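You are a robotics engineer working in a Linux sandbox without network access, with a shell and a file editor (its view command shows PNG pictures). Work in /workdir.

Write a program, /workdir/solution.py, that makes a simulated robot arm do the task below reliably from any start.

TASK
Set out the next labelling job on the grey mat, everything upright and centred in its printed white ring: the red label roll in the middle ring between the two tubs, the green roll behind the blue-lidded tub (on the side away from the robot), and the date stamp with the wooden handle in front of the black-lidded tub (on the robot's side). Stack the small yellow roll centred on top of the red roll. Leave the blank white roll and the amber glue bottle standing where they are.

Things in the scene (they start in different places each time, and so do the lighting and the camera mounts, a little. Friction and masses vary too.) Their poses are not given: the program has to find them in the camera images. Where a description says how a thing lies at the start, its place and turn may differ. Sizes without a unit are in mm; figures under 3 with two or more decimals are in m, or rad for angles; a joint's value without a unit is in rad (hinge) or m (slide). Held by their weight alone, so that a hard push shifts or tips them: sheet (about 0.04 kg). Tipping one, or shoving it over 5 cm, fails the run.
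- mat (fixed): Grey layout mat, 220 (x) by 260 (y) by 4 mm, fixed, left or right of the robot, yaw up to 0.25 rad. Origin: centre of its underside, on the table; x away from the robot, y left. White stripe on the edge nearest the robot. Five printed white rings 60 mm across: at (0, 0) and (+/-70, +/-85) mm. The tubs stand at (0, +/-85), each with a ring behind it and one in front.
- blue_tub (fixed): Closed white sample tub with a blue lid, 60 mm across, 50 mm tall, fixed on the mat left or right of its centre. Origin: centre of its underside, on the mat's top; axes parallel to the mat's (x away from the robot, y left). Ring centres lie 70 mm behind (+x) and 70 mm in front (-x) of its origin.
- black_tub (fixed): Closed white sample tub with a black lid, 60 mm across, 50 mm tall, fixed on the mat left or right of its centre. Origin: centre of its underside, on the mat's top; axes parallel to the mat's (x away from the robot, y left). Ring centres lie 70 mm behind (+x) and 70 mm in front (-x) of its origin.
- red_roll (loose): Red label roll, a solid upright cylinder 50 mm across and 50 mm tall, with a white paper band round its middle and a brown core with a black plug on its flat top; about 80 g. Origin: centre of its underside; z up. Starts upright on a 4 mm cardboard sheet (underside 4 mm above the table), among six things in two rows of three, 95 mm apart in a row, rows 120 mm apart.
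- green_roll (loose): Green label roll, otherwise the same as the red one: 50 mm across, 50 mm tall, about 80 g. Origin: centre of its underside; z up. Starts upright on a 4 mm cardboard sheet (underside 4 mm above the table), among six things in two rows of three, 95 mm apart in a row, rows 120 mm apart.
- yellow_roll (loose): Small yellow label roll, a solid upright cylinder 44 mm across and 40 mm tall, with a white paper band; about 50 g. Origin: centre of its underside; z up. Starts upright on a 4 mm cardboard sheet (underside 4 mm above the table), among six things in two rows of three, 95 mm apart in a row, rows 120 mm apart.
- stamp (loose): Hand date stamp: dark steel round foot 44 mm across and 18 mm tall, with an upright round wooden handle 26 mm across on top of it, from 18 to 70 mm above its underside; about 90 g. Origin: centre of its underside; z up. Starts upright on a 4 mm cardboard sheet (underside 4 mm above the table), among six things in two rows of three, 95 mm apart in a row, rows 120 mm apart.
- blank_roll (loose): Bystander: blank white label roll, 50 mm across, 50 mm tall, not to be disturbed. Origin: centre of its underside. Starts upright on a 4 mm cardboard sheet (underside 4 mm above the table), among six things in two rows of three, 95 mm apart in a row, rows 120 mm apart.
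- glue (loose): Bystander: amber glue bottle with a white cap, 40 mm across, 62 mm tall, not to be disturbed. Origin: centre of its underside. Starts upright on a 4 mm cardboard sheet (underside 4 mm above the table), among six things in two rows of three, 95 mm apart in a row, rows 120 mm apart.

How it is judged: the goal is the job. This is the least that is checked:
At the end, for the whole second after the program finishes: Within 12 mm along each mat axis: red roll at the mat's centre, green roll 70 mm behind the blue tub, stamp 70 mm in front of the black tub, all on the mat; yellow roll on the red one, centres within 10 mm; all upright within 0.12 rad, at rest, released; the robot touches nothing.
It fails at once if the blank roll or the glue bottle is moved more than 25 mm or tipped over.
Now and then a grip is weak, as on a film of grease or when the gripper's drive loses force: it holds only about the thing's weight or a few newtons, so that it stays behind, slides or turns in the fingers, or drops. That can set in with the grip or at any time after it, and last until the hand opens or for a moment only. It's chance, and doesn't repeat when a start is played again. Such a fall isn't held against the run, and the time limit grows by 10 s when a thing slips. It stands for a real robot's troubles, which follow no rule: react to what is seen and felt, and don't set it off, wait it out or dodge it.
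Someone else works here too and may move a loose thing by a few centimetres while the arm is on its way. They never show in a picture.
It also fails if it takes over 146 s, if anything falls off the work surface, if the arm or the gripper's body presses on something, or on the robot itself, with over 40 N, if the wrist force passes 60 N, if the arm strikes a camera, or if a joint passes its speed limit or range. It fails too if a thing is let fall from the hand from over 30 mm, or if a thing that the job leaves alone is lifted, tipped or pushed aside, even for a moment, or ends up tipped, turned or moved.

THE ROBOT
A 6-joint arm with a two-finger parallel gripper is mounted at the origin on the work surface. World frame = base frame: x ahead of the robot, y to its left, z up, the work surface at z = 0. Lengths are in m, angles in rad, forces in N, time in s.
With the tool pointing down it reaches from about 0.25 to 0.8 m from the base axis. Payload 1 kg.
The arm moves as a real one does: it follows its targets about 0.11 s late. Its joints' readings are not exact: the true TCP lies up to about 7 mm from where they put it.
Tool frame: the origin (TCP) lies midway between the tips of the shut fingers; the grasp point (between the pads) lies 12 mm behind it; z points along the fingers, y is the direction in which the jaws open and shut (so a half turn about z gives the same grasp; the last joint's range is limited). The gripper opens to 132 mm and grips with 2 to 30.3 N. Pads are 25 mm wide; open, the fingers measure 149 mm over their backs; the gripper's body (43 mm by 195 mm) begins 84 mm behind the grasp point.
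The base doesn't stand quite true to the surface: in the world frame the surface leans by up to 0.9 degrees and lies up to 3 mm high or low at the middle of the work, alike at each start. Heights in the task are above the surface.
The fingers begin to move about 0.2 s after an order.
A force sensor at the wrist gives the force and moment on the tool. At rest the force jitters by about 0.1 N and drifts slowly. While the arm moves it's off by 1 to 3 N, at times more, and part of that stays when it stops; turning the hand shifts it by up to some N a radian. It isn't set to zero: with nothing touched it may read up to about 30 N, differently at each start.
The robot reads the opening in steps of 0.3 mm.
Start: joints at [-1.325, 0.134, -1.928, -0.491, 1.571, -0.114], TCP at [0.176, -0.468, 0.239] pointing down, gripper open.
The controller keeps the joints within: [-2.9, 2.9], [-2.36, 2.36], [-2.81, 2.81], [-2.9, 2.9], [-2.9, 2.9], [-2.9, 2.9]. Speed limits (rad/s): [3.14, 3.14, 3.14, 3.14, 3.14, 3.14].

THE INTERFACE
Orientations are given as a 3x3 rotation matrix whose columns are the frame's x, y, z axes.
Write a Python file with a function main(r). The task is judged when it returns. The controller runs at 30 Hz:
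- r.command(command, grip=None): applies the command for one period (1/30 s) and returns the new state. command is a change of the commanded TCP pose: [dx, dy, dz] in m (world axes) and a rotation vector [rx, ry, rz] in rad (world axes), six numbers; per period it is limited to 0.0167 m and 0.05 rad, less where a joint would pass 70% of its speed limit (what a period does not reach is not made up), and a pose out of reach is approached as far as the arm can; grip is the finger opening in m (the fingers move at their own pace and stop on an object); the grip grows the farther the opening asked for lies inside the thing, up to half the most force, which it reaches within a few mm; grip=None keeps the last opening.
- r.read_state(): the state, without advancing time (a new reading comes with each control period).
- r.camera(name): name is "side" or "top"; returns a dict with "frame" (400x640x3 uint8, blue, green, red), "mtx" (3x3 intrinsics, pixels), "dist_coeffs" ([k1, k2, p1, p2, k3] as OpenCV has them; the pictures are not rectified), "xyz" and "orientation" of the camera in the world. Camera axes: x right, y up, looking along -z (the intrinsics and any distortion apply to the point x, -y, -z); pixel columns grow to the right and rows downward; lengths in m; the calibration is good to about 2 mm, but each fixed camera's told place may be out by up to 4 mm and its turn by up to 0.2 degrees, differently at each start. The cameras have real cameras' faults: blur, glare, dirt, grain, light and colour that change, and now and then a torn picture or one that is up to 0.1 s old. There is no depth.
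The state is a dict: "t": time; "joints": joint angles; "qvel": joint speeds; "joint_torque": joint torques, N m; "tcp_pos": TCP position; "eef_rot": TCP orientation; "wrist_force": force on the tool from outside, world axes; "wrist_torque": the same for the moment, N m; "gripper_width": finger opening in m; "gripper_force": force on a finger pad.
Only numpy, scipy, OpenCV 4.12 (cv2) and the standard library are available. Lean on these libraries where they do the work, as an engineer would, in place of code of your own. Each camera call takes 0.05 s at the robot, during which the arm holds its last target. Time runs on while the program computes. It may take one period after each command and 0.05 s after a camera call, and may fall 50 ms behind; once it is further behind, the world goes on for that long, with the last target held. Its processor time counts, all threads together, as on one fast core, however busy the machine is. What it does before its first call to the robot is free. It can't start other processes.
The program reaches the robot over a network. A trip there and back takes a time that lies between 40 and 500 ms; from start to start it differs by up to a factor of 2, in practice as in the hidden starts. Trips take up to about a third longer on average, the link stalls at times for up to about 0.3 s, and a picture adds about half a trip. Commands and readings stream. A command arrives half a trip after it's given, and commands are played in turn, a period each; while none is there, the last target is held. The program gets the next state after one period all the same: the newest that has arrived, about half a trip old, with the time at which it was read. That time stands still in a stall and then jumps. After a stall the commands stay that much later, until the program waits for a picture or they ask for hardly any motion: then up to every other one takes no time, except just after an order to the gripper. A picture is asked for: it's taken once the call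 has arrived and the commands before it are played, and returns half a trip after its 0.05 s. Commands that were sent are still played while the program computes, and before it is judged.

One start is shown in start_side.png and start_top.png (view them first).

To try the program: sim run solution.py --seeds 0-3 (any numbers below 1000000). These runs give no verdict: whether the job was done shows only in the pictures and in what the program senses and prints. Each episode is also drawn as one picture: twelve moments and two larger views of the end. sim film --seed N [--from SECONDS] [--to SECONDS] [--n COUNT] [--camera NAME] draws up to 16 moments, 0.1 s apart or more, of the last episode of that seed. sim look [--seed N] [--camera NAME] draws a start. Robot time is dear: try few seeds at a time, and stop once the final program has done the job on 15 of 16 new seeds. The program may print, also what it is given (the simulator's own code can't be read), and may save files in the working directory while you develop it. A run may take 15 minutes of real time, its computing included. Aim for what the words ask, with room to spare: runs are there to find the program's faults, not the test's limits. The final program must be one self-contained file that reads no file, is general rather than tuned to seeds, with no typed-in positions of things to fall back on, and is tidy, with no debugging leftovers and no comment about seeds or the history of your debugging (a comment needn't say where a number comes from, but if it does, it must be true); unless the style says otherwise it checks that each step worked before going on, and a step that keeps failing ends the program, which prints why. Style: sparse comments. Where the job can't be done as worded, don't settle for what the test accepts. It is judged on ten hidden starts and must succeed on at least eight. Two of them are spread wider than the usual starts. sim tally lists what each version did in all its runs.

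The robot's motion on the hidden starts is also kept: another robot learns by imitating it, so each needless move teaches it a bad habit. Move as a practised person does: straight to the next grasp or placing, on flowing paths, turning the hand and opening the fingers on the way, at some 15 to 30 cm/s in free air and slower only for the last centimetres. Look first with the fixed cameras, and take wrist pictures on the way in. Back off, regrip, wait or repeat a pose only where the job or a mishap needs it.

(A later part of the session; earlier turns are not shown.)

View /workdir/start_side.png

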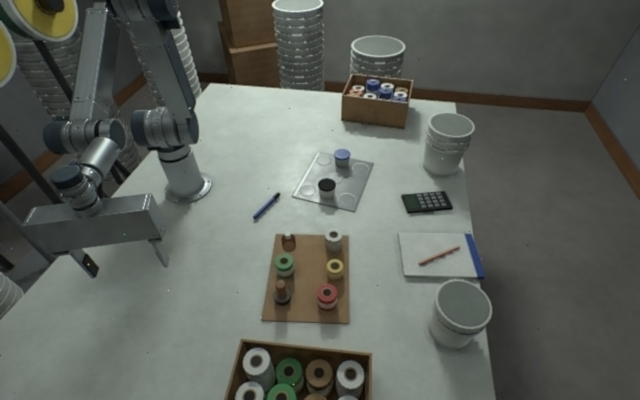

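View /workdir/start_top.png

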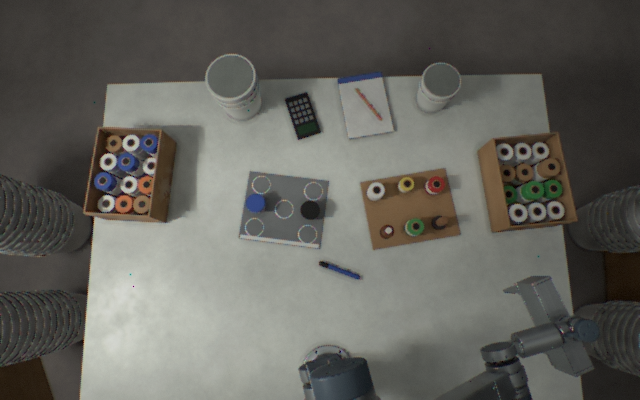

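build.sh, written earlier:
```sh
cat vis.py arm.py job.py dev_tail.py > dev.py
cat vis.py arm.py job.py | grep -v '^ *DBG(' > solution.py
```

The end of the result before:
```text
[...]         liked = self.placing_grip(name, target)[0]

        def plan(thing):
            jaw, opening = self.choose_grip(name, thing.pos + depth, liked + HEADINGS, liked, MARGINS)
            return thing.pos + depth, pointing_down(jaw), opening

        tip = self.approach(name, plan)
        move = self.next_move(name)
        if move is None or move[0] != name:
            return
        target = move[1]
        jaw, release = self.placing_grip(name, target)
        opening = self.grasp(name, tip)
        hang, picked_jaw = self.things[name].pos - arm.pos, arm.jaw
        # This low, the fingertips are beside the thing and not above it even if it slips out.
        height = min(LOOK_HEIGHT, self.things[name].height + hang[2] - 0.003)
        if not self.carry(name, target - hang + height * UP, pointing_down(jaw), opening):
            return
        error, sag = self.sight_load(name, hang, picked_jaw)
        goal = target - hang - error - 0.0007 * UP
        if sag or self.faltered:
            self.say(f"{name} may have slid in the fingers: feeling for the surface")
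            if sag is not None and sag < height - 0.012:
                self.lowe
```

```bash
cd /workdir && cat build.sh && cat vis.py
```

```bash
cd /workdir && cat arm.py
```

```bash
cd /workdir && cat job.py
```

```text
cat vis.py arm.py job.py dev_tail.py > dev.py
cat vis.py arm.py job.py | grep -v '^ *DBG(' > solution.py
"""Sets out the labelling job: finds the things with the two fixed cameras and moves them onto the mat."""
from collections import Counter
from dataclasses import dataclass
from itertools import product

import cv2
import numpy as np
from scipy import fft
from scipy.ndimage import map_coordinates
from scipy.optimize import least_squares, minimize
from scipy.spatial.transform import Rotation

cv2.setNumThreads(1)

UP = np.array([0.0, 0.0, 1.0])
PAD = 0.004  # thickness of the mat and of the sheet
WORK = (0.22, 0.78, -0.56, 0.56)  # x and y range that is searched
SURFACE = (-0.002, -0.008, -0.0078)  # table height at (0.5, 0), and its slopes along x and y
SHEET = (0.22, 0.28)
RINGS = np.array([[0, 0], [0.07, 0.085], [0.07, -0.085], [-0.07, 0.085], [-0.07, -0.085]])

# Light on the faces turned up, glare on them, light on the other faces, and haze in the lens.
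LIGHTS = ((1.0, 0, 0.65, 0), (0.9, 0, 0.4, 0), (1.0, 0.05, 1.0, 0), (0.55, 0, 0.5, 0), (0.6, 0, 0.85, 0),
          (1.0, 0.3, 0.55, 0), (1.0, 0.75, 0.6, 0), (1.0, 0, 0.65, 0.3), (1.0, 0, 0.65, 0.55))

# Colours are blue, green, red as a share of the table's brightness.
WHITE, BLACK, CORE, WOOD = (1.0, 1.0, 1.0), (0.25, 0.25, 0.26), (0.42, 0.55, 0.7), (0.35, 0.47, 0.68)
CARD_HUE = 0.22  # strength of the cardboard's colour


class Failure(Exception):
    """The job cannot go on."""


class Mishap(Exception):
    """A step went wrong and can be tried again."""


def roll_shape(radius, h, colour):
    return [(radius, 0, 0.24 * h, colour), (radius, 0.24 * h, 0.76 * h, WHITE), (radius, 0.76 * h, h, colour),
            (0.0125, h, h, CORE), (0.0098, h, h, BLACK)]


# Each shape is a stack of cylinders: radius, bottom, top, colour.
SHAPES = {
    "red": roll_shape(0.025, 0.05, (0.32, 0.33, 0.8)),
    "green": roll_shape(0.025, 0.05, (0.42, 0.69, 0.4)),
    "yellow": roll_shape(0.022, 0.04, (0.44, 0.82, 0.92)),
    "blank": roll_shape(0.025, 0.05, WHITE),
    "glue": [(0.02, 0, 0.046, (0.27, 0.37, 0.54)), (0.009, 0.046, 0.062, WHITE)],
    "stamp": [(0.022, 0, 0.018, (0.19, 0.2, 0.22)), (0.013, 0.018, 0.07, WOOD)],
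    "blue tub": [(0.03, 0, 0.042, WHITE), (0.03, 0.042, 0.05, (0.8, 0.42, 0.28))],
    "black tub": [(0.03, 0, 0.042, WHITE), (0.03, 0.042, 0.05, BLACK)],
}
ROLLS = ("red", "green", "yellow", "blank")
LOOSE = ROLLS + ("glue", "stamp")


def table_z(p):
    return SURFACE[0] + SURFACE[1] * (p[0] - 0.5) + SURFACE[2] * p[1]


def on_table(p, height=PAD):
    return np.array([p[0], p[1], table_z(p) + height])


def turn2(angle):
    c, s = np.cos(angle), np.sin(angle)
    return np.array([[c, -s], [s, c]])


def apart(a, b):
    return np.linalg.norm(a[:2] - b[:2])


def circle(radius, n=20):
    a = np.arange(n) * 2 * np.pi / n
    return radius * np.c_[np.cos(a), np.sin(a)]


@dataclass
class Thing:
    name: str
    pos: np.ndarray
    axis: np.ndarray = None

    def __post_init__(self):
        self.shape = SHAPES[self.name]
        self.radius = self.shape[0][0]
        self.height = self.shape[-1][2]
        if self.axis is None:
            self.axis = UP
        self.upright = self.axis[2] > 0.9
        self.middle = self.pos + self.axis * self.height / 2

    def rims(self):
        """The lower and upper rim of each cylinder, as world points."""
        u = np.cross(self.axis, [0.31, 0.95, 0.05])
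        u /= np.linalg.norm(u)
        ring = circle(1.0) @ np.array([u, np.cross(self.axis, u)])
        return np.array([[self.pos + z * self.axis + r * ring for z in (lo, hi)] for r, lo, hi, _ in self.shape])

    def columns(self):
        """Upright cylinders that enclose the thing: centre, radius and the height of the top."""
        if self.upright:
            return [(self.pos, r, self.pos[2] + hi) for r, lo, hi, _ in self.shape if hi > lo]
        return [(self.middle, np.hypot(self.radius, self.height / 2), self.middle[2] + self.radius)]

    @property
    def top(self):
        return max(column[2] for column in self.columns())

    def palette(self, light, glare, side_light, haze):
        """Expected colours of the side and the end of each cylinder."""
        colours = np.array([part[3] for part in self.shape])
        gloss = np.array([[0.25 if part[3] == WOOD else 1.0] for part in self.shape])
        lit, shaded = light * colours + glare * gloss * (0.9 - 0.65 * colours), side_light * colours
        faces = (shaded, lit) if abs(self.axis[2]) > 0.7 else (0.85 * lit, shaded)
        return opponent(np.float32(np.stack(faces, 1) * (1 - haze) + haze)).reshape(-1, 3)


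def opponent(bgr):
    """Brightness and two colour differences."""
    return cv2.transform(bgr, np.array([[0.25, 0.45, 0.3], [0, -0.8, 0.8], [-0.7, 0.35, 0.35]], np.float32))


class View:
    """One picture with its camera model; fix is a correction of the told turn and place."""

    def __init__(self, shot, fix=np.zeros(6), palettes=(), empty=None):
        self.shot = shot
        self.empty = empty
        self.palettes = dict(palettes)
        self.correct(fix)
        grid = np.mgrid[0.25:0.7:15j, -0.5:0.5:30j, 0:0:1j].reshape(3, -1).T
        u, v = np.clip(self.project(grid), 0, [639, 399]).astype(int).T
        samples = shot["frame"][v, u].astype(np.float32)
        order = np.argsort(samples.sum(1))
        self.white = np.maximum(np.median(samples[order[len(order) // 2:-len(order) // 10]], 0), 1)
        self.image = opponent(shot["frame"] / self.white)

    def correct(self, fix):
        self.fix = fix.copy()
        self.eye = self.shot["xyz"] + fix[3:]
        self.axes = Rotation.from_rotvec(fix[:3]).as_matrix() @ self.shot["orientation"] * [1, -1, -1]

    def project(self, points):
        local = (np.reshape(points, (-1, 3)) - self.eye) @ self.axes
        pixels = cv2.projectPoints(local, np.zeros(3), np.zeros(3), self.shot["mtx"], self.shot["dist_coeffs"])[0]
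        return pixels.reshape(np.shape(points)[:-1] + (2,))

    def ray(self, pixel):
        x, y = cv2.undistortPoints(np.array([[pixel]], float), self.shot["mtx"], self.shot["dist_coeffs"])[0, 0]
        return self.axes @ [x, y, 1.0]

    def point_at(self, pixel, height):
        """The point seen at a pixel, given its height above the table."""
        ray = self.ray(pixel)
        rise = ray[2] - SURFACE[1] * ray[0] - SURFACE[2] * ray[1]
        return self.eye + ray * (table_z(self.eye) + height - self.eye[2]) / rise

    def plan(self, layer, step, corner=(0, 0)):
        """A layer of the picture mapped onto the work area: rows along x, columns along y."""
        x, y = np.mgrid[WORK[0]:WORK[1]:8 * step, WORK[2]:WORK[3]:8 * step]
        coarse = np.float32(self.project(np.dstack([x, y, table_z((x, y)) + PAD])) - corner)
        pixels = cv2.warpAffine(coarse, 8 * np.eye(2, 3), (8 * x.shape[1] - 7, 8 * x.shape[0] - 7))
        return cv2.remap(layer, pixels, None, cv2.INTER_LINEAR)

    def bare(self, sheet):
        """A plain picture of the empty sheet on the table."""
        outline = np.int32(16 * self.project(np.array([on_table(corner) for corner in sheet])))
        inside = cv2.fillConvexPoly(np.zeros(self.image.shape[:2], np.uint8), outline, 1, shift=4)
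        around = cv2.dilate(inside, np.ones((21, 21), np.uint8)) - inside
        card, table = (np.median(self.image[mask > 0], 0) for mask in (inside, around))
        return cv2.GaussianBlur(np.where(inside[..., None], card, table), (0, 0), 1.2)

    def sprite(self, thing):
        """How much of each pixel the side and the end of each cylinder cover, and the origin's pixel."""
        rims = self.project(thing.rims())
        corner = np.floor(rims.min((0, 1, 2))) - 5
        w, h = (np.ceil(rims.max((0, 1, 2))) + 6 - corner).astype(int)
        faces = np.zeros((4 * h, 4 * w), np.uint8)
        rims = np.round(((rims - corner) * 4 + 1.5) * 16).astype(np.int32)
        facing = int(thing.axis @ (self.eye - thing.pos) > 0)
        for i in range(len(rims))[::1 if facing else -1]:
            cv2.fillConvexPoly(faces, cv2.convexHull(rims[i].reshape(-1, 2)), 2 * i + 1, shift=4)
            cv2.fillConvexPoly(faces, rims[i, facing], 2 * i + 2, shift=4)
        shares = np.eye(2 * len(rims) + 1, dtype=np.float32)[:, 1:][faces]
        shares = cv2.GaussianBlur(cv2.resize(shares, (w, h), interpolation=cv2.INTER_AREA), (0, 0), 0.7)
        return shares, self.project(thing.pos) - corner

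    def learn(self, thing, mask):
        """Note the colours that the thing's faces have in this camera."""
        shares, origin = self.sprite(thing)
        shift = np.c_[np.eye(2), origin - self.project(thing.pos)]
        image, empty, seen = (cv2.warpAffine(layer, shift, shares.shape[1::-1]) for layer in (self.image, self.empty, mask))
        cover = shares.sum(2)
        inside = cover * seen > 0.7
        usual = thing.palette(1.0, 0.1, 0.6, 0)
        misfit = (image - (1 - cover[..., None]) * empty - shares @ usual)[inside]
        a = shares[inside]
        self.palettes[thing.name] = usual + np.linalg.solve(a.T @ a + 0.7 * np.eye(len(usual)), a.T @ misfit)

    def visible(self, thing, others=(), solids=()):
        """Mask of the pixels not hidden by nearer things or by convex solids."""
        mask = np.ones(self.image.shape[:2], np.uint8)
        reach = np.linalg.norm(thing.pos - self.eye)
        nearer = [rim for o in others if np.linalg.norm(o.pos - self.eye) < reach for rim in o.rims()]
        for points in [*nearer, *solids]:
            hull = cv2.convexHull(np.round(self.project(points.reshape(-1, 3)) * 16).astype(np.int32))
            cv2.fillConvexPoly(mask, hull, 0, shift=4)
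        return cv2.erode(mask, np.ones((3, 3), np.uint8)).astype(np.float32)

    def without(self, things):
        """The picture with the things painted out."""
        hole = cv2.dilate((self.visible(things[0], solids=[t.rims() for t in things]) == 0).astype(np.uint8), np.ones((3, 3)))
        return opponent(cv2.inpaint(self.shot["frame"], hole, 3, cv2.INPAINT_NS) / self.white)

    def exposed(self, thing, others, solids):
        """The share of the thing that is in sight."""
        shares, origin = self.sprite(thing)
        shift = np.c_[np.eye(2), origin - self.project(thing.pos)]
        seen = cv2.warpAffine(self.visible(thing, others, solids), shift, shares.shape[1::-1])
        return (seen * shares.sum(2)).sum() / shares.sum()

    def match(self, thing, reach, mask, palettes, close=False):
        """How well each colouring of the thing explains what differs from the empty scene, round its place.

        Returns the scores and the origin's pixel for score [0, 0]. A close match takes the thing's backdrop
        from this picture, shadows included.
        """
        shares, origin = self.sprite(thing)
        cover = shares.sum(2)
        h, w = cover.shape
        span = np.ceil(np.abs(self.project(thing.pos + np.c_[circle(reach, 8), np.zeros(8)])
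                              - self.project(thing.pos)).max(0)).astype(int) + 1
        corner = np.round(self.project(thing.pos) - origin).astype(int) - span
        size = [w, h] + 2 * span

        def cut(layer):
            return cv2.warpAffine(layer, np.c_[np.eye(2), -corner], tuple(size), flags=cv2.INTER_NEAREST)

        image, empty, seen = cut(self.image), cut(self.empty), cut(mask)
        weight = np.maximum(cover, 0.5 * cv2.dilate(cover, np.ones((3, 3), np.uint8)))
        outside = seen * np.pad(weight < 0.1, [(span[1],) * 2, (span[0],) * 2], constant_values=True)
        shade = (image[..., 0] / (empty[..., 0] + 1e-3))[outside > 0]
        image /= np.clip(np.median(shade), 0.6, 1.3) if shade.size else 1
        if close:
            empty += (cv2.GaussianBlur((image - empty) * outside[..., None], (0, 0), 1.5)
                      / (cv2.GaussianBlur(outside, (0, 0), 1.5)[..., None] + 1e-3))
        elif thing.name not in ("stamp", "glue"):  # those two are told by their outline
            weight = cover ** 1.5

        grid = [fft.next_fast_len(n, True) for n in size[::-1]]

        def spectrum(layers):
            return fft.rfft2(np.asarray(layers, np.float32), grid)

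        def window(spectra):
            return fft.irfft2(spectra, grid)[..., :2 * span[1] + 1, :2 * span[0] + 1]

        # The expected change is the sprite less what it covers. The means are discounted in part.
        # Brightness counts for less on a lying thing, whose curved side is unevenly lit.
        emphasis = np.float32([1 if thing.upright else 0.35, 1, 1])
        change, hidden = (seen * (emphasis * layer).transpose(2, 0, 1) for layer in (image - empty, empty))
        sprites = np.einsum("hwf,pfc->pchw", shares, emphasis * np.float32(palettes))
        f_seen, f_change, f_hidden = spectrum(seen), spectrum(change), spectrum(hidden)
        f_cc, f_ch, f_hh = spectrum([(a * b).sum(0) for a, b in ((change, change), (change, hidden), (hidden, hidden))])
        k_0, k_1, k_2 = spectrum([weight * cover ** n for n in range(3)]).conj()
        k_sprite, k_covered, k_square = (spectrum(weight * k).conj() for k in (sprites, cover * sprites, (sprites ** 2).sum(1)))
        area = np.maximum(window(f_seen * k_0), 0.1)
        discount = np.float32([0.95, 0.55, 0.55])[:, None, None] / area
        sum_c, sum_s = window(f_change * k_0), window(f_seen * k_sprite - f_hidden * k_1)
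        cov = window((f_change * k_sprite).sum(1) - f_ch * k_1) - (discount * sum_s * sum_c).sum(1)
        var_c = window(f_cc * k_0) - (discount * sum_c ** 2).sum(0)
        var_s = window(f_seen * k_square - 2 * (f_hidden * k_covered).sum(1) + f_hh * k_2) - (discount * sum_s ** 2).sum(1)
        var_s = np.maximum(var_s, 0.002 * area)
        scores = cov / np.sqrt(var_s * np.maximum(var_c, 0.6 * var_s))
        return scores * np.clip(area / (0.3 * weight.sum()), 0, 1), corner + origin

    def locate(self, thing, reach, others=(), solids=(), within=None):
        """The thing where it fits best within reach of its place, at the same height, and its score."""
        height = thing.pos[2] - table_z(thing.pos)
        mask = self.visible(thing, others, solids)
        palettes = [thing.palette(*light) for light in LIGHTS]
        if thing.name in self.palettes and thing.upright:
            palettes.append(self.palettes[thing.name])
        scores, origin = self.match(thing, reach, mask, palettes)

        def outline(xy):
            pixels = self.project(np.c_[xy, table_z(xy.T) + height])
            return np.round(pixels - origin).astype(np.int32)

        allowed = np.full(scores.shape[1:], within is None, np.uint8)
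        if within is not None:
            cv2.fillPoly(allowed, [outline(within)], 1)
        for o in others:
            if abs(o.pos[2] - thing.pos[2]) < 0.03:
                cv2.fillConvexPoly(allowed, outline(o.pos[:2] + circle(0.8 * (o.radius + thing.radius))), 0)
        scores *= allowed
        choice = scores.max((1, 2)).argmax()
        pixel, best = peak(scores[choice])
        thing = Thing(thing.name, self.point_at(origin + pixel, height), thing.axis)
        scores, origin = self.match(thing, 0.004, mask, [palettes[choice]], close=True)
        return Thing(thing.name, self.point_at(origin + peak(scores[0])[0], height), thing.axis), best


def peak(score):
    """Sub-pixel column and row of the maximum, and its value."""
    _, best, _, (u, v) = cv2.minMaxLoc(score[1:-1, 1:-1])
    s = score[v:v + 3, u:u + 3].astype(float)
    slope = np.array([s[1, 2] - s[1, 0], s[2, 1] - s[0, 1]]) / 2
    twist = (s[0, 0] + s[2, 2] - s[0, 2] - s[2, 0]) / 4
    bend = np.array([[s[1, 0] + s[1, 2] - 2 * best, twist], [twist, s[0, 1] + s[2, 1] - 2 * best]])
    return np.array([u, v]) + 1 + np.clip(-np.linalg.pinv(bend) @ slope, -0.7, 0.7), best


def mat_point(mat, local):
    """World points on the mat's top; mat is x, y and yaw."""
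    x, y = (np.asarray(local) @ turn2(mat[2]).T + mat[:2]).T
    return np.array([x, y, table_z((x, y)) + PAD]).T


def best_pose(response, step, yaws):
    """The x, y and yaw at which a plan of responses, made for each yaw, is highest."""
    peaks = [(cv2.minMaxLoc(response(yaw)), yaw) for yaw in yaws]
    (_, _, _, (u, v)), yaw = max(peaks, key=lambda found: found[0][1])
    return np.array([WORK[0] + v * step, WORK[2] + u * step, yaw])


def polish(cost, pose):
    simplex = pose + np.r_[np.zeros((1, 3)), np.diag([0.003, 0.003, 0.02])]
    return minimize(cost, pose, method="Nelder-Mead", options=dict(initial_simplex=simplex, xatol=2e-4, fatol=1e-3))


def find_mat(views):
    """Rough pose of the pattern of five rings."""
    step = 0.002
    radius = np.hypot(*np.mgrid[-20:21, -20:21]) * step
    ring, disc = np.exp(-0.5 * ((radius - 0.029) / 0.002) ** 2), radius < 0.038
    rings = 0
    for view in views:
        light = cv2.GaussianBlur(view.plan(view.image[..., 0], step), (0, 0), 0.8)
        ridge = np.clip(cv2.morphologyEx(light, cv2.MORPH_TOPHAT, np.ones((7, 7))), 0, 0.1)
        rings = rings + cv2.dilate(cv2.filter2D(ridge, -1, ring / ring.sum() - disc / disc.sum()), np.ones((3, 3)))

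    def response(yaw):
        return sum(cv2.warpAffine(rings, np.c_[np.eye(2), -d[::-1] / step], rings.shape[::-1], flags=cv2.INTER_NEAREST)
                   for d in RINGS @ turn2(yaw).T)

    return best_pose(response, step, np.arange(-0.51, 0.52, 0.03))


def fit_mat(view, mat):
    """Refined pose of the mat in one view, and the contrast of its rings there."""
    tubs = [Thing("blue tub", mat_point(mat, (0, y))) for y in (0.085, -0.085)]
    mask = cv2.erode(view.visible(tubs[0], solids=[t.rims() for t in tubs]), np.ones((5, 5)))
    local = np.array([(RINGS[:, None] + circle(r, 36)).reshape(-1, 2) for r in (0.029, 0.021, 0.037)])
    light = cv2.GaussianBlur(view.image[..., 0], (0, 0), 0.6)

    def sample(image, pose):
        pixels = view.project(mat_point(pose, local.reshape(-1, 2)))
        return map_coordinates(image, pixels.T[::-1], order=1).reshape(3, -1)

    local = local[:, sample(mask, mat).min(0) > 0.5]

    def cost(pose):
        on, inner, outer = sample(light, pose)
        return -np.mean(np.tanh((on - (inner + outer) / 2) / 0.3))

    offsets = np.mgrid[-0.016:0.017:0.004, -0.016:0.017:0.004, 0:1].reshape(3, -1).T
    fit = polish(cost, min(mat + offsets, key=cost))
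    return fit.x, -fit.fun


def find_sheet(views):
    """Corners of the cardboard sheet."""
    step = 0.005
    brown = sum(np.clip(view.plan(view.image[..., 1] + view.image[..., 2], step), 0, 0.2) for view in views)
    offsets = np.mgrid[-42:43, -42:43].transpose(1, 2, 0) * step

    def response(yaw):
        beyond = (np.abs(offsets @ turn2(yaw)) - np.array(SHEET) / 2).max(2)
        return cv2.filter2D(brown, -1, (beyond < 0) * 2.0 - (beyond < 0.025), borderType=cv2.BORDER_CONSTANT)

    def corners(pose, margin=0.0):
        return pose[:2] + (np.array([[-1, -1], [1, -1], [1, 1], [-1, 1]]) * (np.array(SHEET) / 2 + margin)) @ turn2(pose[2]).T

    def along_edges(pose, margin):
        ends = corners(pose, margin)
        points = np.linspace(ends, np.roll(ends, 1, 0), 20).reshape(-1, 2)
        return map_coordinates(brown, (points - WORK[::2]).T / step, order=1).mean()

    start = best_pose(response, step, np.arange(-0.9, 0.91, 0.05))
    return corners(polish(lambda pose: sum(along_edges(pose, m) - along_edges(pose, -m) for m in (0.003, 0.008)), start).x)


def roll_doubt(view, name, place, sheet):
    """How unlike the roll's top a place looks, in hue and in having a plug; the cardboard sets the contrast."""
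    def colours(xy, height):
        u, v = np.clip(view.project(np.c_[xy, table_z(xy.T) + height]), 0, [639, 399]).round().astype(int).T
        return view.image[v, u]

    thing = Thing(name, on_table(place))
    around = place + circle(0.045)
    around = np.array([p for p in around if cv2.pointPolygonTest(np.float32(sheet), tuple(p), False) > 0] or around)
    gain = CARD_HUE / max(np.linalg.norm(np.median(colours(around, PAD), 0)[1:]), 0.04)
    rim, plug = (gain * colours(place + circle(radius), PAD + thing.height) for radius in (0.017, 0.003))
    hue_error = np.linalg.norm((np.median(rim, 0) - thing.palette(1.0, 0.1, 0.6, 0)[1])[1:])
    plug_contrast = np.percentile(np.linalg.norm(rim - plug.mean(0), axis=1), 25)
    return 0.3 * hue_error + max(0.2 - plug_contrast, 0)


def find_things(views, sheet):
    """Rough places of the six things on the sheet: the assignment that suits both views best."""
    step, trusts = 0.002, (0.65, 0.35)
    maps = []
    for name in LOOSE:
        thing = Thing(name, on_table(sheet.mean(0)))
        palettes = [thing.palette(*light) for light in LIGHTS if light[0] > 0.8]
        total = 0
        for view, trust in zip(views, trusts):
            scores, origin = view.match(thing, 0.19, view.visible(thing), palettes)
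            total = total + trust * cv2.dilate(view.plan(np.float32(scores.max(0)), step, origin), np.ones((3, 3)))
        maps.append(cv2.GaussianBlur(total, (0, 0), 1.0))
    on_sheet = cv2.fillConvexPoly(np.zeros_like(maps[0], np.uint8), np.int32((sheet - WORK[::2])[:, ::-1] / step), 1)
    on_sheet = cv2.erode(on_sheet, np.ones((13, 13)))
    places, scores = np.zeros((len(LOOSE), 5, 2)), np.zeros((len(LOOSE), 5))
    for i, plan in enumerate(maps):
        allowed = on_sheet.copy()
        for k in range(5):
            _, scores[i, k], _, (u, v) = cv2.minMaxLoc(plan, allowed)
            places[i, k] = WORK[0] + v * step, WORK[2] + u * step
            cv2.circle(allowed, (u, v), round(0.03 / step), 0, -1)
            if LOOSE[i] in ROLLS:
                scores[i, k] -= np.dot(trusts, [roll_doubt(view, LOOSE[i], places[i, k], sheet) for view in views])
    rows, picks = np.arange(len(LOOSE)), np.indices((5,) * len(LOOSE)).reshape(len(LOOSE), -1).T
    first, second = np.triu_indices(len(LOOSE), 1)
    layouts = places[rows, picks]
    spacing = np.linalg.norm(layouts[:, first] - layouts[:, second], axis=2)
    clashes = np.interp(spacing, (0.04, 0.045, 0.065), (1, 0.15, 0)).sum(1)
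    best = (scores[rows, picks].sum(1) - clashes).argmax()
    DBG(f"ident {100*scores[rows, picks[best]]} {picks[best]} next {100*np.where(picks[best]==0,scores[:,1],scores[:,0])}")
    DBG(globals().update(ID=(layouts,scores[rows, picks].sum(1) - clashes)))
    if clashes[best] > 0.5 or scores[rows, picks[best]].min() < 0.35:
        raise Mishap(f"{LOOSE[scores[rows, picks[best]].argmin()]} is not in sight")
    return [Thing(name, on_table(place)) for name, place in zip(LOOSE, layouts[best])]


class Scene:
    """What is known about the mat and the things, from a picture of each fixed camera."""

    def __init__(self, top_shot, side_shot):
        self.top, self.side = views = View(top_shot), View(side_shot)
        rough = find_mat(views)
        mats, contrasts = zip(*(fit_mat(view, rough) for view in views))
        if max(contrasts) < 0.1:
            raise Mishap("the mat's rings are not in sight")
        if min(contrasts) > 0.06:
            for view, mat in zip(views, mats):
                view.correct(np.r_[0, 0, 0, (np.mean(mats, 0) - mat)[:2], 0])
            mats = [np.r_[np.mean(mats, 0)[:2], mat[2]] for mat in mats]
        self.sheet = find_sheet(views)
        for view in views:
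            view.empty = view.bare(self.sheet)
        guesses = find_things(views, self.sheet)
        pixels, noise = [], []
        for view, mat, contrast in zip(views, mats, contrasts):
            things, scores = zip(*(view.locate(g, 0.006, [o for o in guesses if o is not g]) for g in guesses))
            pixels.append(view.project(np.r_[[thing.pos for thing in things], mat_point(mat, RINGS)]))
            noise.append(np.r_[0.2 + 6 * np.maximum(0.75 - np.array(scores), 0), [0.2 if contrast > 0.06 else 4.0] * 5])
        noise = np.array(noise)
        noise[:, LOOSE.index("stamp")] += 0.1, 0.7
        noise[:, LOOSE.index("glue")] += 0.2, 1.8
        self.adjust(np.array(pixels), noise[..., None], np.r_[mats[0], np.ravel([g.pos[:2] for g in guesses])])

        def blueness(view, y):
            u, v = view.project(mat_point(self.mat, (0, y) + circle(0.015)) + 0.05 * UP).round().astype(int).T
            return -np.median(view.image[v, u, 1:].sum(1))

        blue = max((0.085, -0.085), key=lambda y: sum(blueness(view, y) for view in views))
        self.tubs = [Thing("blue tub", mat_point(self.mat, (0, blue))), Thing("black tub", mat_point(self.mat, (0, -blue)))]
        self.rings = {name: mat_point(self.mat, local)
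                      for name, local in (("red", (0, 0)), ("green", (0.07, blue)), ("stamp", (-0.07, -blue)))}
        for view in views:
            view.empty = view.without(list(self.things.values()))
            for thing in self.things.values():
                view.learn(thing, view.visible(thing, self.others(thing.name)))

    def adjust(self, pixels, noise, start):
        """Fit both cameras' poses, the mat and the things together, so that the two views agree."""
        spread = np.tile([0.0017] * 3 + [0.002] * 3, 2)
        top, side = self.top, self.side

        def misfit(x):
            top.correct(x[:6])
            side.correct(x[6:12])
            points = np.r_[[on_table(p) for p in x[15:].reshape(-1, 2)], mat_point(x[12:15], RINGS)]
            errors = (np.array([top.project(points), side.project(points)]) - pixels) / noise
            return np.r_[x[:12] / spread, np.ravel(errors)]

        fit = least_squares(misfit, np.r_[np.zeros(12), start], loss="soft_l1", f_scale=2.0, x_scale=0.001, ftol=1e-3)
        DBG(f'res {misfit(fit.x)[12:].reshape(2,11,2)[1,:6].ravel()}')
        self.misfit = np.abs(misfit(fit.x)).max()
        self.mat = fit.x[12:15]
        self.things = {name: Thing(name, on_table(p)) for name, p in zip(LOOSE, fit.x[15:].reshape(-1, 2))}

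    def view(self, camera, shot):
        first = self.top if camera == "top" else self.side
        return View(shot, first.fix, first.palettes, first.empty)

    def others(self, *names):
        return [thing for name, thing in self.things.items() if name not in names] + self.tubs

    def support(self, pos):
        """Height above the table of the mat or the sheet at a place."""
        on_mat = (np.abs((pos[:2] - self.mat[:2]) @ turn2(self.mat[2])) < [0.11, 0.13]).all()
        on_sheet = cv2.pointPolygonTest(self.sheet.astype(np.float32), tuple(pos[:2]), False) > 0
        return PAD if on_mat or on_sheet else 0.0

    def free_spot(self, name):
        """The place on the sheet that is farthest from the other things."""
        a, b, _, d = self.sheet
        spots = np.array([on_table(a + u * (b - a) + v * (d - a)) for u, v in product(np.linspace(0.2, 0.8, 9), repeat=2)])
        return spots[gaps(spots[:, None], self.others(name)).min(1).argmax()]

    def resting(self, name, middle, heading=None):
        """The thing standing at a place, or lying there with its top towards a heading."""
        height = self.support(middle)
        if heading is None:
            return Thing(name, on_table(middle, height))
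        thing = Thing(name, np.zeros(3), np.array([np.cos(heading), np.sin(heading), 0]))
        return Thing(name, on_table(middle, height + thing.radius) - thing.middle, thing.axis)

    def search(self, name, views, solids, others):
        """Look all over the work area for a thing standing, perched on another or lying; returns it and its score."""
        area = np.array([[WORK[0], -0.52], [WORK[1], -0.52], [WORK[1], 0.52], [WORK[0], 0.52]])

        def judge(thing):
            fits = [view.locate(thing, 0.006, others, solids) for view in views
                    if view.exposed(thing, others, solids) > 0.5]
            if not fits:
                return thing, 0.0
            score = np.mean([fit[1] for fit in fits]) - 20 * max(apart(fits[0][0].pos, fits[-1][0].pos) - 0.005, 0)
            return fits[0][0], score - (0.08 if len(fits) == 1 else 0)

        def sweep(view, heading):
            for y in (-0.26, 0.26):
                middle = view.locate(self.resting(name, np.array([0.5, y]), heading), 0.28, others, solids, area)[0].middle
                yield judge(self.resting(name, middle, heading))

        def best(fits):
            return max(fits, key=lambda fit: fit[1])

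        fit = best([*sweep(views[0], None), *sweep(views[1], None)])
        if fit[1] < 0.88:
            perches = [Thing(name, np.r_[o.pos[:2], o.top]) for o in others if o.upright and o.radius > 0.024]
            fit = best([fit] + [judge(views[0].locate(p, 0.025, others, solids)[0]) for p in perches])
        if fit[1] < 0.88:
            lying = best(f for heading in np.radians(range(0, 360, 45)) for f in sweep(views[0], heading))
            for turns in (range(0, 360, 15), range(-9, 10, 3)):
                middle, (x, y, _) = lying[0].middle, lying[0].axis
                lying = best(judge(self.resting(name, middle, np.arctan2(y, x) + turn)) for turn in np.radians(turns))
            fit = best([fit, lying])
        return fit
```

```text


DT = 1 / 30
SPEED, ACCEL, TURN_RATE = 0.28, 0.8, 1.1
ARM_ERROR = (0.002, 0.0011, 0.0034)  # true TCP less its reading: outward, round the base, up
FINGER = 0.0085


def pointing_down(jaw):
    """Tool orientation whose jaws open along the world heading jaw."""
    c, s = np.cos(jaw), np.sin(jaw)
    return Rotation.from_matrix([[-s, c, 0], [c, s, 0], [0, 0, -1.0]])


def arm_error(pos):
    return np.r_[turn2(np.arctan2(pos[1], pos[0])) @ ARM_ERROR[:2], ARM_ERROR[2]]


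def box(xs, ys, zs):
    return np.array([(x, y, z) for x in xs for y in ys for z in zs])


def hand_points(opening):
    """Points on the fingers and on the gripper's body, in the tool frame."""
    inner, outer = opening / 2, opening / 2 + FINGER
    return np.r_[box((-0.0125, 0, 0.0125), (-outer, -inner, inner, outer), (0, -0.04)),
                 box((-0.022, 0.022), np.linspace(-0.098, 0.098, 7), (-0.096, -0.13))]


def gaps(points, obstacles):
    """Gap between each set of points and each obstacle; room above an obstacle counts for less."""
    out = []
    for thing in obstacles:
        apart = []
        for centre, radius, top in thing.columns():
            offset = points - centre
            apart.append(np.maximum(np.hypot(offset[..., 0], offset[..., 1]) - radius, 0.7 * (points[..., 2] - top)))
        out.append(np.min(apart, 0).min(-1))
    return np.stack(out, -1)


def rounded(corners, blend):
    """Evenly spaced points along a polyline whose corners are cut by arcs."""
    corners = [p for i, p in enumerate(corners) if i == 0 or np.linalg.norm(p - corners[i - 1]) > 1e-4]
    out = [corners[0]]
    u = np.linspace(0, 1, 60)[:, None]
    for i in range(1, len(corners) - 1):
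        a, b, c = corners[i - 1:i + 2]
        shares = (1.0 if i == 1 else 0.5, 1.0 if i == len(corners) - 2 else 0.5)
        ends = [b + (p - b) * min(share, blend / np.linalg.norm(p - b)) for p, share in zip((a, c), shares)]
        out.extend((1 - u) ** 2 * ends[0] + 2 * u * (1 - u) * b + u ** 2 * ends[1])
    out = np.array([*out, corners[-1]])
    along = np.r_[0, np.cumsum(np.linalg.norm(np.diff(out, axis=0), axis=1))]
    even = np.linspace(0, along[-1], max(int(along[-1] / 0.003), 30))
    return np.array([np.interp(even, along, column) for column in out.T]).T


def smoothstep(u):
    u = np.clip(u, 0, 1)
    return u * u * (3 - 2 * u)


def timing(path, angles, speed, arrival):
    """The fractional index into the path for each control period."""
    steps = np.diff(path, axis=0)
    ds = np.maximum(np.hypot(np.linalg.norm(steps, axis=1), np.diff(angles) * 0.8 * SPEED / TURN_RATE), 1e-6)
    s = np.r_[0, np.cumsum(ds)]
    bend = np.linalg.norm(np.diff(steps / ds[:, None], axis=0), axis=1) / ds[1:]
    v = np.r_[0, np.minimum(speed, np.sqrt(1.5 * ACCEL / (bend + 1e-6))), 0]
    v = np.minimum(v, arrival + 4 * (s[-1] - s))
    v = np.sqrt((v ** 2 + 2 * ACCEL * np.abs(s[:, None] - s)).min(1))
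    t = np.r_[0, np.cumsum(2 * ds / (v[1:] + v[:-1]))]
    along = np.interp(np.arange(-2, np.ceil(t[-1] / DT) + 4) * DT, t, s)
    return np.interp(np.convolve(along, np.ones(3) / 3, "valid")[2:], s, np.arange(len(s)))


class Arm:
    """Streams poses to the robot; pos, rot and opening are the last ones ordered."""

    def __init__(self, robot):
        self.robot = robot
        self.offset = np.zeros(3)
        self.state = robot.read_state()
        self.pos = self.tcp
        self.rot = Rotation.from_matrix(self.state["eef_rot"])
        self.opening = self.width

    @property
    def tcp(self):
        return self.state["tcp_pos"] + arm_error(self.state["tcp_pos"]) + self.offset

    @property
    def width(self):
        return self.state["gripper_width"]

    @property
    def upward_force(self):
        return self.state["wrist_force"][2]

    @property
    def jaw(self):
        """The jaws' heading, unwrapped as the last joint has it."""
        y = self.rot.apply([0, 1, 0])
        rough = self.state["joints"][0] - self.state["joints"][5] - np.pi / 2
        return rough + (np.arctan2(y[1], y[0]) - rough + np.pi) % (2 * np.pi) - np.pi

    def recalibrate(self, shift):
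        """Take note that the cameras see the hand this much farther than was thought."""
        self.offset = self.offset + shift
        self.pos = self.pos + shift

    def step(self, pos, rot, opening=None):
        if opening == self.opening:
            opening = None
        shift = pos - arm_error(pos) - (self.pos - arm_error(self.pos))
        self.state = self.robot.command(np.r_[shift, (rot * self.rot.inv()).as_rotvec()], opening)
        self.pos, self.rot = pos, rot
        self.opening = self.opening if opening is None else opening

    def wait(self, periods, until=lambda: False, opening=None):
        """Hold the pose; True if the condition came about in time."""
        for _ in range(periods):
            self.step(self.pos, self.rot, opening)
            if until():
                return True
        return False

    def picture(self, camera):
        shot = self.robot.camera(camera)
        self.state = self.robot.read_state()
        return shot

    def follow(self, path, rot=None, turned=None, openings=None, speed=SPEED, arrival=0.1, stop=None, brake=0):
        """Run along a path; turned is the share of the turn made at each point. False if stop cut it short."""
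        start = self.rot
        turn = np.zeros(3) if rot is None else (rot * start.inv()).as_rotvec()
        turned = np.linspace(0, 1, len(path)) if turned is None else turned
        table, knots = np.c_[path, turned], np.arange(len(path))

        def go(index):
            *pos, share = (np.interp(index, knots, column) for column in table.T)
            opening = None if openings is None else openings[int(index)]
            self.step(np.array(pos), Rotation.from_rotvec(share * turn) * start, opening)

        indices = timing(path, turned * np.linalg.norm(turn), speed, arrival)
        for tick, index in enumerate(indices):
            go(index)
            if stop and stop():
                for later in tick + np.cumsum(np.linspace(1, 0, brake + 2)[1:-1]):
                    go(np.interp(later, np.arange(len(indices)), indices))
                return False
        return True

    def move_to_height(self, z):
        self.follow(rounded([self.pos, np.r_[self.pos[:2], z]], 0))

    def descend(self, goal, close_to=None, **how):
        """Go down to a place, making up any sideways difference first; the fingers may start closing on arrival."""
        over = np.r_[goal[:2], self.pos[2] - min(0.015, 0.5 * (self.pos[2] - goal[2]))]
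        path = rounded([self.pos, over, goal], 0.015)
        openings = None if close_to is None else np.where(path[:, 2] < goal[2] + 0.005, close_to, self.opening)
        return self.follow(path, openings=openings, **how)

    def travel(self, goal, rot, obstacles, opening=None, load=None, stop=None):
        """Swing over to a pose on the lowest arc that clears the obstacles; load is points in the tool frame."""
        opening = self.opening if opening is None else opening
        turn = (rot * self.rot.inv()).as_rotvec()
        span = np.linalg.norm((goal - self.pos)[:2])
        for level, blend in product(goal[2] + np.arange(0.01 if span > 0.06 else 0, 0.2, 0.008), (0.12, 0.06)):
            path = rounded([self.pos, np.r_[self.pos[:2], max(level, self.pos[2])], np.r_[goal[:2], level], goal], blend)
            gone = np.linalg.norm((path - self.pos)[:, :2], axis=1)
            progress = gone / span if span > 0.06 else np.linspace(-0.3, 1, len(path))
            turned = smoothstep((progress - 0.04) / 0.92)
            openings = np.where(progress > 0.25, opening, self.opening)
            sizes = {size: hand_points(size) if load is None else np.r_[hand_points(self.width), load]
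                     for size in (opening, self.opening)}
            frames = (Rotation.from_rotvec(turned[::2, None] * turn) * self.rot).as_matrix()
            points = path[::2, None] + np.einsum("nij,npj->npi", frames, [sizes[size] for size in openings[::2]])
            gap = gaps(points, obstacles)
            out, left = gone[::2, None], span - gone[::2, None]
            wanted = np.minimum(0.02, np.minimum(gap[0] + 0.15 * out, gap[-1] + 0.15 * left)) - 0.002
            if (gap >= wanted).all():
                break
        return self.follow(path, rot, turned, openings, stop=stop, brake=6)

    def solids(self):
        """Convex outlines of the fingers, the gripper's body and the wrist, which hide what is behind them."""
        inner, outer = self.width / 2, self.width / 2 + FINGER
        parts = [box((-0.0125, 0.0125), (side * inner, side * outer), (0, -0.1)) for side in (-1, 1)]
        parts.append(box((-0.024, 0.024), (-0.1, 0.1), (-0.088, -0.17)))
        parts = [self.tcp + self.rot.apply(part) for part in parts]
        wrist = self.tcp + self.rot.apply([0, 0, -0.23])
        base = Rotation.from_euler("z", self.state["joints"][0])
        forearm = box((-0.2, -0.13), (-0.085, -0.025), (-0.03, 0.03))
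        links = [box((-0.13, 0.035), (-0.035, 0.035), (-0.06, 0.04)),
                 box((-0.2, -0.12), (-0.12, 0.03), (-0.04, 0.04)),
                 np.r_[forearm, forearm + [-0.22, 0, 0.32]]]
        return parts + [wrist + base.apply(link) for link in links]
```

```text


JOBS = ("red", "green", "stamp", "yellow")
# Width of the part that is gripped, and the fingertips' height above the thing's underside.
GRIPS = {"red": (0.05, 0.019), "green": (0.05, 0.019), "yellow": (0.044, 0.015), "stamp": (0.026, 0.032)}
SQUEEZE = 0.012
FIRM = 10.0  # N on a pad
TOLERANCE = 0.006  # a thing farther than this from its place is set down again
LOOK_HEIGHT = 0.03  # of a carried thing above its place, when it is checked
HEADINGS = np.radians(np.arange(-90, 91, 7.5))
MARGINS = (0.018, 0.014, 0.01, 0.007)  # between a finger and the thing, on the way down
ATTEMPTS = 6


def bearing(vector):
    return np.arctan2(vector[1], vector[0])


def leaning(jaw, towards):
    """Tool orientation with the hand leaning 45 degrees towards a level direction."""
    return Rotation.from_rotvec(np.cross(UP, towards) * np.pi / 4) * pointing_down(jaw)


class Job:
    def __init__(self, robot):
        self.arm = Arm(robot)
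        self.scene = self.first_look()
        self.things = self.scene.things
        self.unconfirmed = set()
        self.just_found = set()
        self.faltered = False
        self.offset_variance = 0.0025 ** 2 * np.eye(2)

    def say(self, text):
        print(f"{self.arm.state['t']:5.1f} s  {text}")

    # Looking

    def first_look(self):
        for _ in range(ATTEMPTS):
            try:
                scene = Scene(self.arm.picture("top"), self.arm.picture("side"))
                if scene.misfit < 8:
                    return scene
                trouble = "the two cameras disagree"
            except Mishap as why:
                trouble = str(why)
            self.say(trouble)
        raise Failure(trouble)

    def view(self, camera):
        return self.scene.view(camera, self.arm.picture(camera))

    def track(self, view, names, needed):
        """Update the things' places from a picture; returns the scores of those in sight, 0 for any not found."""
        seen = {}
        solids = self.arm.solids()
        for name in names:
            thing, others = self.things[name], self.scene.others(name)
            if view.exposed(thing, others, solids) < (0.4 if name in needed else 0.65):
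                continue
            found, score = view.locate(thing, 0.006, others, solids)
            slack = 0.007 if name in needed - self.unconfirmed else 0.02 if name == "glue" else 0.011
            stayed = apart(found.pos, thing.pos) < slack
            stacked = thing.pos[2] > table_z(thing.pos) + 0.035
            if not stacked and (score < 0.88 or not stayed):
                far, far_score = view.locate(thing, 0.07, others, solids)
                if far_score > max(0.78, score + 0.1 * stayed):
                    found, score, stayed = far, far_score, apart(far.pos, thing.pos) < slack
            DBG(f"track {'top ' if view.eye[2]>1 else 'side'} {name} {score:.2f} exp {view.exposed(thing, others, solids):.2f} d {1000*(found.pos-thing.pos)[:2]}")
            seen[name] = 0.0
            if score > (0.78 if not stayed else 0.65 if apart(found.pos, thing.pos) > 0.003 else 0.5):
                seen[name] = score
                if not stayed:
                    self.say(f"{name} is {1000 * apart(found.pos, thing.pos):.0f} mm from where it was")
                if not stayed or name in self.unconfirmed:
                    self.things[name] = found
        return seen

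    def check(self, name):
        """Look at everything, with the top camera too in case of doubt; name and what was just set down must show."""
        needed = self.unconfirmed | {name}
        before = dict(self.things)
        seen = self.track(self.view("side"), LOOSE, needed)

        def in_doubt(name):
            if name not in seen:
                return name in needed
            least = 0.8 if name in self.unconfirmed else 0.1 if name in JOBS else 0
            return seen[name] < least or apart(self.things[name].pos, before[name].pos) > 0.004

        solids = self.arm.solids()
        doubtful = [n for n in LOOSE if in_doubt(n) and self.scene.top.exposed(self.things[n], (), solids) > 0.5]
        from_top = self.track(self.view("top"), doubtful, needed) if doubtful else {}
        needed |= {n for n in JOBS if from_top.get(n) == 0}
        self.unconfirmed = {n for n in needed - self.just_found if not seen.get(n) and not from_top.get(n)}
        if self.unconfirmed:
            raise Mishap(f"{' and '.join(sorted(self.unconfirmed))} not seen where expected")

    def search(self):
        """Find the things whose places are in doubt, drawing the arm back if it hides them."""
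        arm = self.arm
        self.rise()
        for attempt, enough in enumerate((0.8, 0.73, 0.67)):
            if attempt == 1:
                aside = np.array([0.2, np.copysign(0.3, arm.pos[1]), 0.17])
                arm.travel(aside, pointing_down(-np.pi + (aside[1] > 0) * 0.7), self.scene.others())
            arm.wait(6, opening=max(arm.opening, 0.07))
            views = self.view("top"), self.view("side")
            seen = self.track(views[0], [name for name in LOOSE if name not in self.unconfirmed], set())
            self.unconfirmed |= {name for name in JOBS if seen.get(name) == 0} - self.just_found
            for name in sorted(self.unconfirmed):
                thing, score = self.scene.search(name, views, arm.solids(), self.scene.others(*self.unconfirmed))
                DBG(f"search {name} {score:.2f} {thing.pos*1000} {thing.axis}")
                if score > enough:
                    self.things[name] = thing
                    self.unconfirmed.remove(name)
                    self.just_found.add(name)
            if not self.unconfirmed:
                return
        raise Failure(f"{' and '.join(sorted(self.unconfirmed))} cannot be found")

    def sight_load(self, name, hang, picked_jaw):
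        """How far the carried thing is from where it should hang: level, and down from slipping (None if unseen)."""
        arm = self.arm
        view = self.view("side")
        expected = Thing(name, arm.tcp + hang)
        others, solids = self.scene.others(name), arm.solids()
        found, score = view.locate(expected, 0.006, others, solids)
        far, far_score = view.locate(expected, 0.03, others, solids)
        if far_score > score + 0.03:
            found, score = far, far_score
        sight = expected.pos - view.eye
        axes = turn2(bearing(sight))
        error = (found.pos - expected.pos)[:2]
        beyond, sideways = error @ axes
        DBG(f"load {name} {score:.2f} exp {view.exposed(expected, others, solids):.2f} at {1000*expected.pos[:2]} jaw {np.degrees(self.arm.jaw):.0f} err {1000*error}")
        if score < 0.68 or abs(sideways) > 0.012 or beyond > 0.012:
            return np.zeros(3), None
        # A thing that hangs lower looks nearer to the camera.
        sag = beyond * sight[2] / np.linalg.norm(sight[:2]) if beyond < (0 if self.faltered else -0.008) else 0.0
        noise = np.array([1.0 if sag else 0.0028, 0.001]) * (1 if view.exposed(expected, others, solids) > 0.6 else 4)
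        # Kalman update of the offset between hand and cameras; along the pads it cancels between pick and place.
        effect = np.eye(2) - np.outer(turn2(arm.jaw)[:, 1], turn2(picked_jaw)[:, 1])
        prior = effect @ self.offset_variance @ effect.T + 0.0012 ** 2 * np.eye(2)
        inverse = np.linalg.inv(prior + axes @ np.diag(noise ** 2) @ axes.T)
        gain = self.offset_variance @ effect.T @ inverse
        self.offset_variance -= gain @ effect @ self.offset_variance
        arm.recalibrate(np.r_[gain @ error, 0])
        DBG(f"used {1000*prior@inverse@error} offset {1000*arm.offset}")
        return np.r_[(prior @ inverse - gain) @ error, 0], sag

    # Planning

    def target(self, name):
        red = self.things["red"]
        return red.pos + red.height * UP if name == "yellow" else self.scene.rings[name]

    def in_place(self, name):
        thing, target = self.things[name], self.target(name)
        return thing.upright and apart(thing.pos, target) < TOLERANCE and abs(thing.pos[2] - target[2]) < 0.01

    def next_move(self, *first):
        """The thing to move next and where to, or None when all are in place."""
        for name in [*first, *sorted(JOBS, key=lambda n: not self.things[n].upright)]:
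            if self.in_place(name) or name == "yellow" and not self.in_place("red"):
                continue
            thing, target = self.things[name], self.target(name)
            for other in (self.things[n] for n in JOBS if n != name):
                on_top = other.pos[2] > thing.pos[2] + 0.03 and apart(other.pos, thing.pos) < 0.04
                in_way = other.top > target[2] + 0.01 and apart(other.middle, target) < 0.062
                if on_top or in_way:
                    return other.name, self.scene.free_spot(other.name)
            return name, target
        return None

    def room(self, name, tip, rot, opening):
        return gaps(tip + rot.apply(hand_points(opening)), self.scene.others(name)).min()

    def choose_grip(self, name, tip, jaws, liked, margins):
        """The jaw heading and opening that keep the fingers clear of the neighbours, near the liked heading."""
        choices = []
        for jaw, margin in product(jaws, margins):
            last_joint = bearing(tip) - 0.12 - jaw - np.pi / 2
            if abs(last_joint) < 2.7 and abs(jaw - self.arm.jaw) < 3.1:
                opening = GRIPS[name][0] + 2 * margin
                gap = self.room(name, tip, pointing_down(jaw), opening)
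                choices.append((min(gap, 0.015) + 0.6 * min(margin, gap) - 0.004 * abs(jaw - liked), gap, jaw, opening))
        _, gap, jaw, opening = max(choices, default=(0, 0, 0, 0))
        DBG(f"grip {name} gap {gap*1000:.0f} jaw {np.degrees(jaw):.0f} open {opening*1000:.0f}")
        if gap < 0.002:
            raise Failure(f"no room for the fingers round {name}")
        return jaw, opening

    def placing_grip(self, name, target):
        """Jaw heading and opening for setting down, if possible with the side camera looking between the fingers."""
        across = bearing(target - self.scene.side.eye) - 1.5 * np.pi
        return self.choose_grip(name, target + GRIPS[name][1] * UP, across + HEADINGS, across, (0.008,))

    def room_to_stand_up(self, name, middle, axis):
        """The clearance for standing up a thing that lies like this, by rolling the hand over sideways."""
        supports = {self.scene.support(middle[:2] + d) for d in circle(0.034, 8)}
        sideways = abs(np.cos(bearing(axis) - bearing(middle))) < 0.4
        if len(supports) > 1 or not sideways or not (0.36 < middle[0] < 0.64 and abs(middle[1]) < 0.36):
            return 0.0
        tip, jaw = on_table(middle, supports.pop() + 0.016), bearing(axis) + np.pi / 2
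        return min(self.room(name, tip, leaning(jaw, side * axis), 0.08) for side in (-1, 1))

    def spot_to_stand_up(self, name):
        """The nearest place with room to stand the thing up."""
        grid = np.mgrid[0.38:0.63:0.02, -0.34:0.35:0.02].reshape(2, -1).T
        for spot in sorted(grid, key=lambda p: apart(p, self.things[name].middle)):
            axis = np.r_[turn2(bearing(spot))[:, 1], 0]
            if all(self.room_to_stand_up(name, spot + d, axis) > 0.008 for d in circle(0.008, 4)):
                return spot
        raise Failure(f"no room to stand {name} up")

    # Handling

    def holds(self, name):
        return self.arm.width > GRIPS[name][0] - 0.005

    def open_to(self, opening, share=0.5):
        arm = self.arm
        enough = min(arm.width + share * (opening - arm.width), opening - 0.003)
        if arm.width < enough and not arm.wait(60, lambda: arm.width >= enough, opening):
            raise Failure("the fingers do not open")

    def close_on(self, name, opening):
        """Close the fingers until they hold the thing firmly."""
        arm = self.arm
        size = GRIPS[name][0]
        for _ in range(2):
            readings = {}

            def closed():
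                readings[arm.state["t"]] = arm.width
                still = list(readings.values())[-5:].count(arm.width) == 5
                return arm.width < size + 0.004 and (arm.state["gripper_force"] > FIRM or still)

            arm.wait(45, closed, size - SQUEEZE)
            fits = abs(arm.width - size) < 0.004
            if fits and arm.state["gripper_force"] > FIRM:
                return
            self.say(f"poor grip on {name}: {1000 * arm.width:.0f} mm, {arm.state['gripper_force']:.0f} N")
            self.open_to(opening)
            if not fits:
                break
        raise Mishap(f"no firm grip on {name}")

    def lower(self, goal, load=None, **how):
        """Go down to the goal; False if a lasting contact comes well before it."""
        arm = self.arm

        def dropped():
            return load is not None and not self.holds(load)

        for _ in range(3):
            rest = arm.upward_force
            arrived = arm.descend(goal, stop=lambda: arm.upward_force > rest + 5 or dropped(), **how)
            if dropped():
                arm.move_to_height(arm.tcp[2] + 0.01)
                raise Mishap(f"{load} slipped out of the fingers")
            if arrived or arm.tcp[2] < goal[2] + 0.004:
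                return True
            arm.move_to_height(max(arm.tcp[2] - 0.0005, arm.pos[2]))
            if not arm.wait(8, lambda: arm.upward_force < rest + 1.5):
                break
        return False

    def rise(self):
        """Lift the hand clear of everything near it."""
        top = max([t.top for t in self.scene.others() if apart(t.pos, self.arm.pos) < 0.12] + [0.05])
        if self.arm.pos[2] < top + 0.03:
            self.arm.move_to_height(top + 0.04)

    def approach(self, name, plan):
        """Hover over the thing and look again, until the grasp that plan gives still fits; returns the TCP's goal."""
        arm = self.arm
        for _ in range(ATTEMPTS):
            thing = self.things[name]
            tip, rot, opening = plan(thing)
            room = self.room(name, tip, rot, opening)
            everything = self.scene.others()
            top = max(t.top for t in everything if apart(t.pos, thing.pos) < 0.14)
            arm.travel(np.r_[tip[:2], top + (0.016 if thing.upright else 0.03)], rot, everything, opening)
            self.check(name)
            shift = self.things[name].pos - thing.pos
            if np.linalg.norm(shift) < 0.008 and self.room(name, tip + shift, rot, opening) > min(room - 0.003, 0.008):
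                self.open_to(opening, 1)
                return tip + shift
        raise Mishap(f"{name} does not stay still")

    def grasp(self, name, tip):
        opening = self.arm.opening
        self.just_found.clear()
        if not self.lower(tip, arrival=0.04, close_to=GRIPS[name][0] - SQUEEZE):
            self.open_to(opening, 1)
            raise Mishap(f"the fingers struck something on the way down to {name}")
        self.close_on(name, opening)
        return opening

    def carry(self, name, goal, rot, opening, lift=0.0):
        """Take the gripped thing over to a pose; False if it stayed behind at the lift."""
        arm = self.arm
        start, start_rot = arm.pos, arm.rot
        load = arm.rot.inv().apply(self.things[name].rims()[0, :, ::2].reshape(-1, 3) - start)

        def failing():
            weak = arm.state["gripper_force"] < FIRM
            self.faltered |= weak
            return not self.holds(name) or weak and apart(arm.pos, start) < 0.015

        for regrips_left in (2, 1, 0):
            self.faltered = False
            if lift:
                arm.move_to_height(start[2] + lift)
            if arm.travel(goal, rot, self.scene.others(name), load=load, stop=failing) and not arm.wait(3, failing):
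                return True
            arm.wait(30, lambda: not self.holds(name) or np.linalg.norm(arm.tcp - arm.pos) < 0.003)
            if arm.wait(3, lambda: not self.holds(name)):
                self.unconfirmed.add(name)
                if apart(arm.pos, start) > 0.05:
                    raise Mishap(f"{name} slipped out of the fingers")
                self.say(f"{name} stayed behind")
                return False
            self.say(f"the grip on {name} is weak: putting it back")
            self.lower(start, name, rot=start_rot, arrival=0.015, speed=0.04)
            self.open_to(opening)
            if regrips_left:
                self.grasp(name, start)
        raise Mishap(f"no firm grip on {name}")

    def transfer(self, name, target):
        """Pick an upright thing and set it down at its target."""
        arm = self.arm
        depth = GRIPS[name][1] * UP
        liked = self.placing_grip(name, target)[0]

        def plan(thing):
            jaw, opening = self.choose_grip(name, thing.pos + depth, liked + HEADINGS, liked, MARGINS)
            return thing.pos + depth, pointing_down(jaw), opening

        tip = self.approach(name, plan)
        move = self.next_move(name)
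        if move is None or move[0] != name:
            return
        target = move[1]
        jaw, release = self.placing_grip(name, target)
        opening = self.grasp(name, tip)
        hang, picked_jaw = self.things[name].pos - arm.pos, arm.jaw
        # This low, the fingertips are beside the thing and not above it even if it slips out.
        height = min(LOOK_HEIGHT, self.things[name].height + hang[2] - 0.003)
        if not self.carry(name, target - hang + height * UP, pointing_down(jaw), opening):
            return
        error, sag = self.sight_load(name, hang, picked_jaw)
        goal = target - hang - error - 0.0007 * UP
        if sag or self.faltered:
            self.say(f"{name} may have slid in the fingers: feeling for the surface")
            if sag is not None and sag < height - 0.012:
                self.lower(goal + (sag + 0.007) * UP, name, arrival=0.015)
            self.lower(goal, name, speed=0.01)
        else:
            self.lower(goal, name, arrival=0.015, speed=0.05 if sag is None else SPEED)
        self.things[name] = Thing(name, target)
        self.unconfirmed.add(name)
        self.open_to(release)
        self.say(f"{name} set down")

    def stand_up(self, name):
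        """Stand a fallen thing up where it lies or, failing room there, first lay it where there is room."""
        arm = self.arm
        thing = self.things[name]
        axis, along = thing.axis, GRIPS[name][1] + 0.012
        on_the_spot = self.room_to_stand_up(name, thing.middle, axis) > 0.006
        spot = None if on_the_spot else self.spot_to_stand_up(name)
        jaws = bearing(axis) + np.pi * np.arange(-2.5, 2)

        def plan(thing):
            hold = thing.pos + along * axis + 0.002 * UP
            jaw, opening = self.choose_grip(name, hold - 0.012 * UP, jaws, bearing(hold) - np.pi, MARGINS)
            rot = leaning(jaw, axis) if on_the_spot else pointing_down(jaw)
            return hold + rot.apply([0, 0, 0.012]), rot, opening

        opening = self.grasp(name, self.approach(name, plan))
        thing = self.things[name]
        if on_the_spot:
            rot = leaning(arm.jaw, -axis)
            goal = self.scene.resting(name, thing.middle)
        else:
            rot = pointing_down(bearing(spot) - np.pi)
            goal = self.scene.resting(name, spot, bearing((rot * arm.rot.inv()).apply(axis)))
        tip = goal.pos + (rot * arm.rot.inv()).apply(arm.pos - thing.pos)
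        if not self.carry(name, tip + LOOK_HEIGHT * UP, rot, opening, 0.03 * on_the_spot):
            return
        self.lower(tip - 0.001 * UP, name, arrival=0.008, speed=0.03)
        self.things[name] = goal
        self.unconfirmed.add(name)
        self.open_to(opening, 0.9)
        self.say(f"{name} stood up" if on_the_spot else f"{name} laid where there is room")
        self.search()

    def run(self):
        attempts = Counter()
        while True:
            name, target = self.next_move() or (None, None)
            attempts[name] += 1
            if attempts[name] > ATTEMPTS:
                raise Failure(f"{name or 'the layout'} is not in place after {ATTEMPTS} attempts")
            try:
                if name is None:
                    self.rise()
                    self.check("yellow")
                    if self.next_move() is None:
                        return
                elif self.things[name].upright:
                    self.transfer(name, target)
                else:
                    self.stand_up(name)
            except Mishap as why:
                self.say(why)
                self.unconfirmed = self.unconfirmed or {name}
                self.search()


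def main(r):
    try:
        job = Job(r)
        job.run()
    except Failure as why:
        print(f"Stopped: {why}")
        return
    offsets = (f"{name} {1000 * apart(job.things[name].pos, job.target(name)):.1f} mm" for name in JOBS)
    job.say(f"done; off centre as seen: {', '.join(offsets)}")
```

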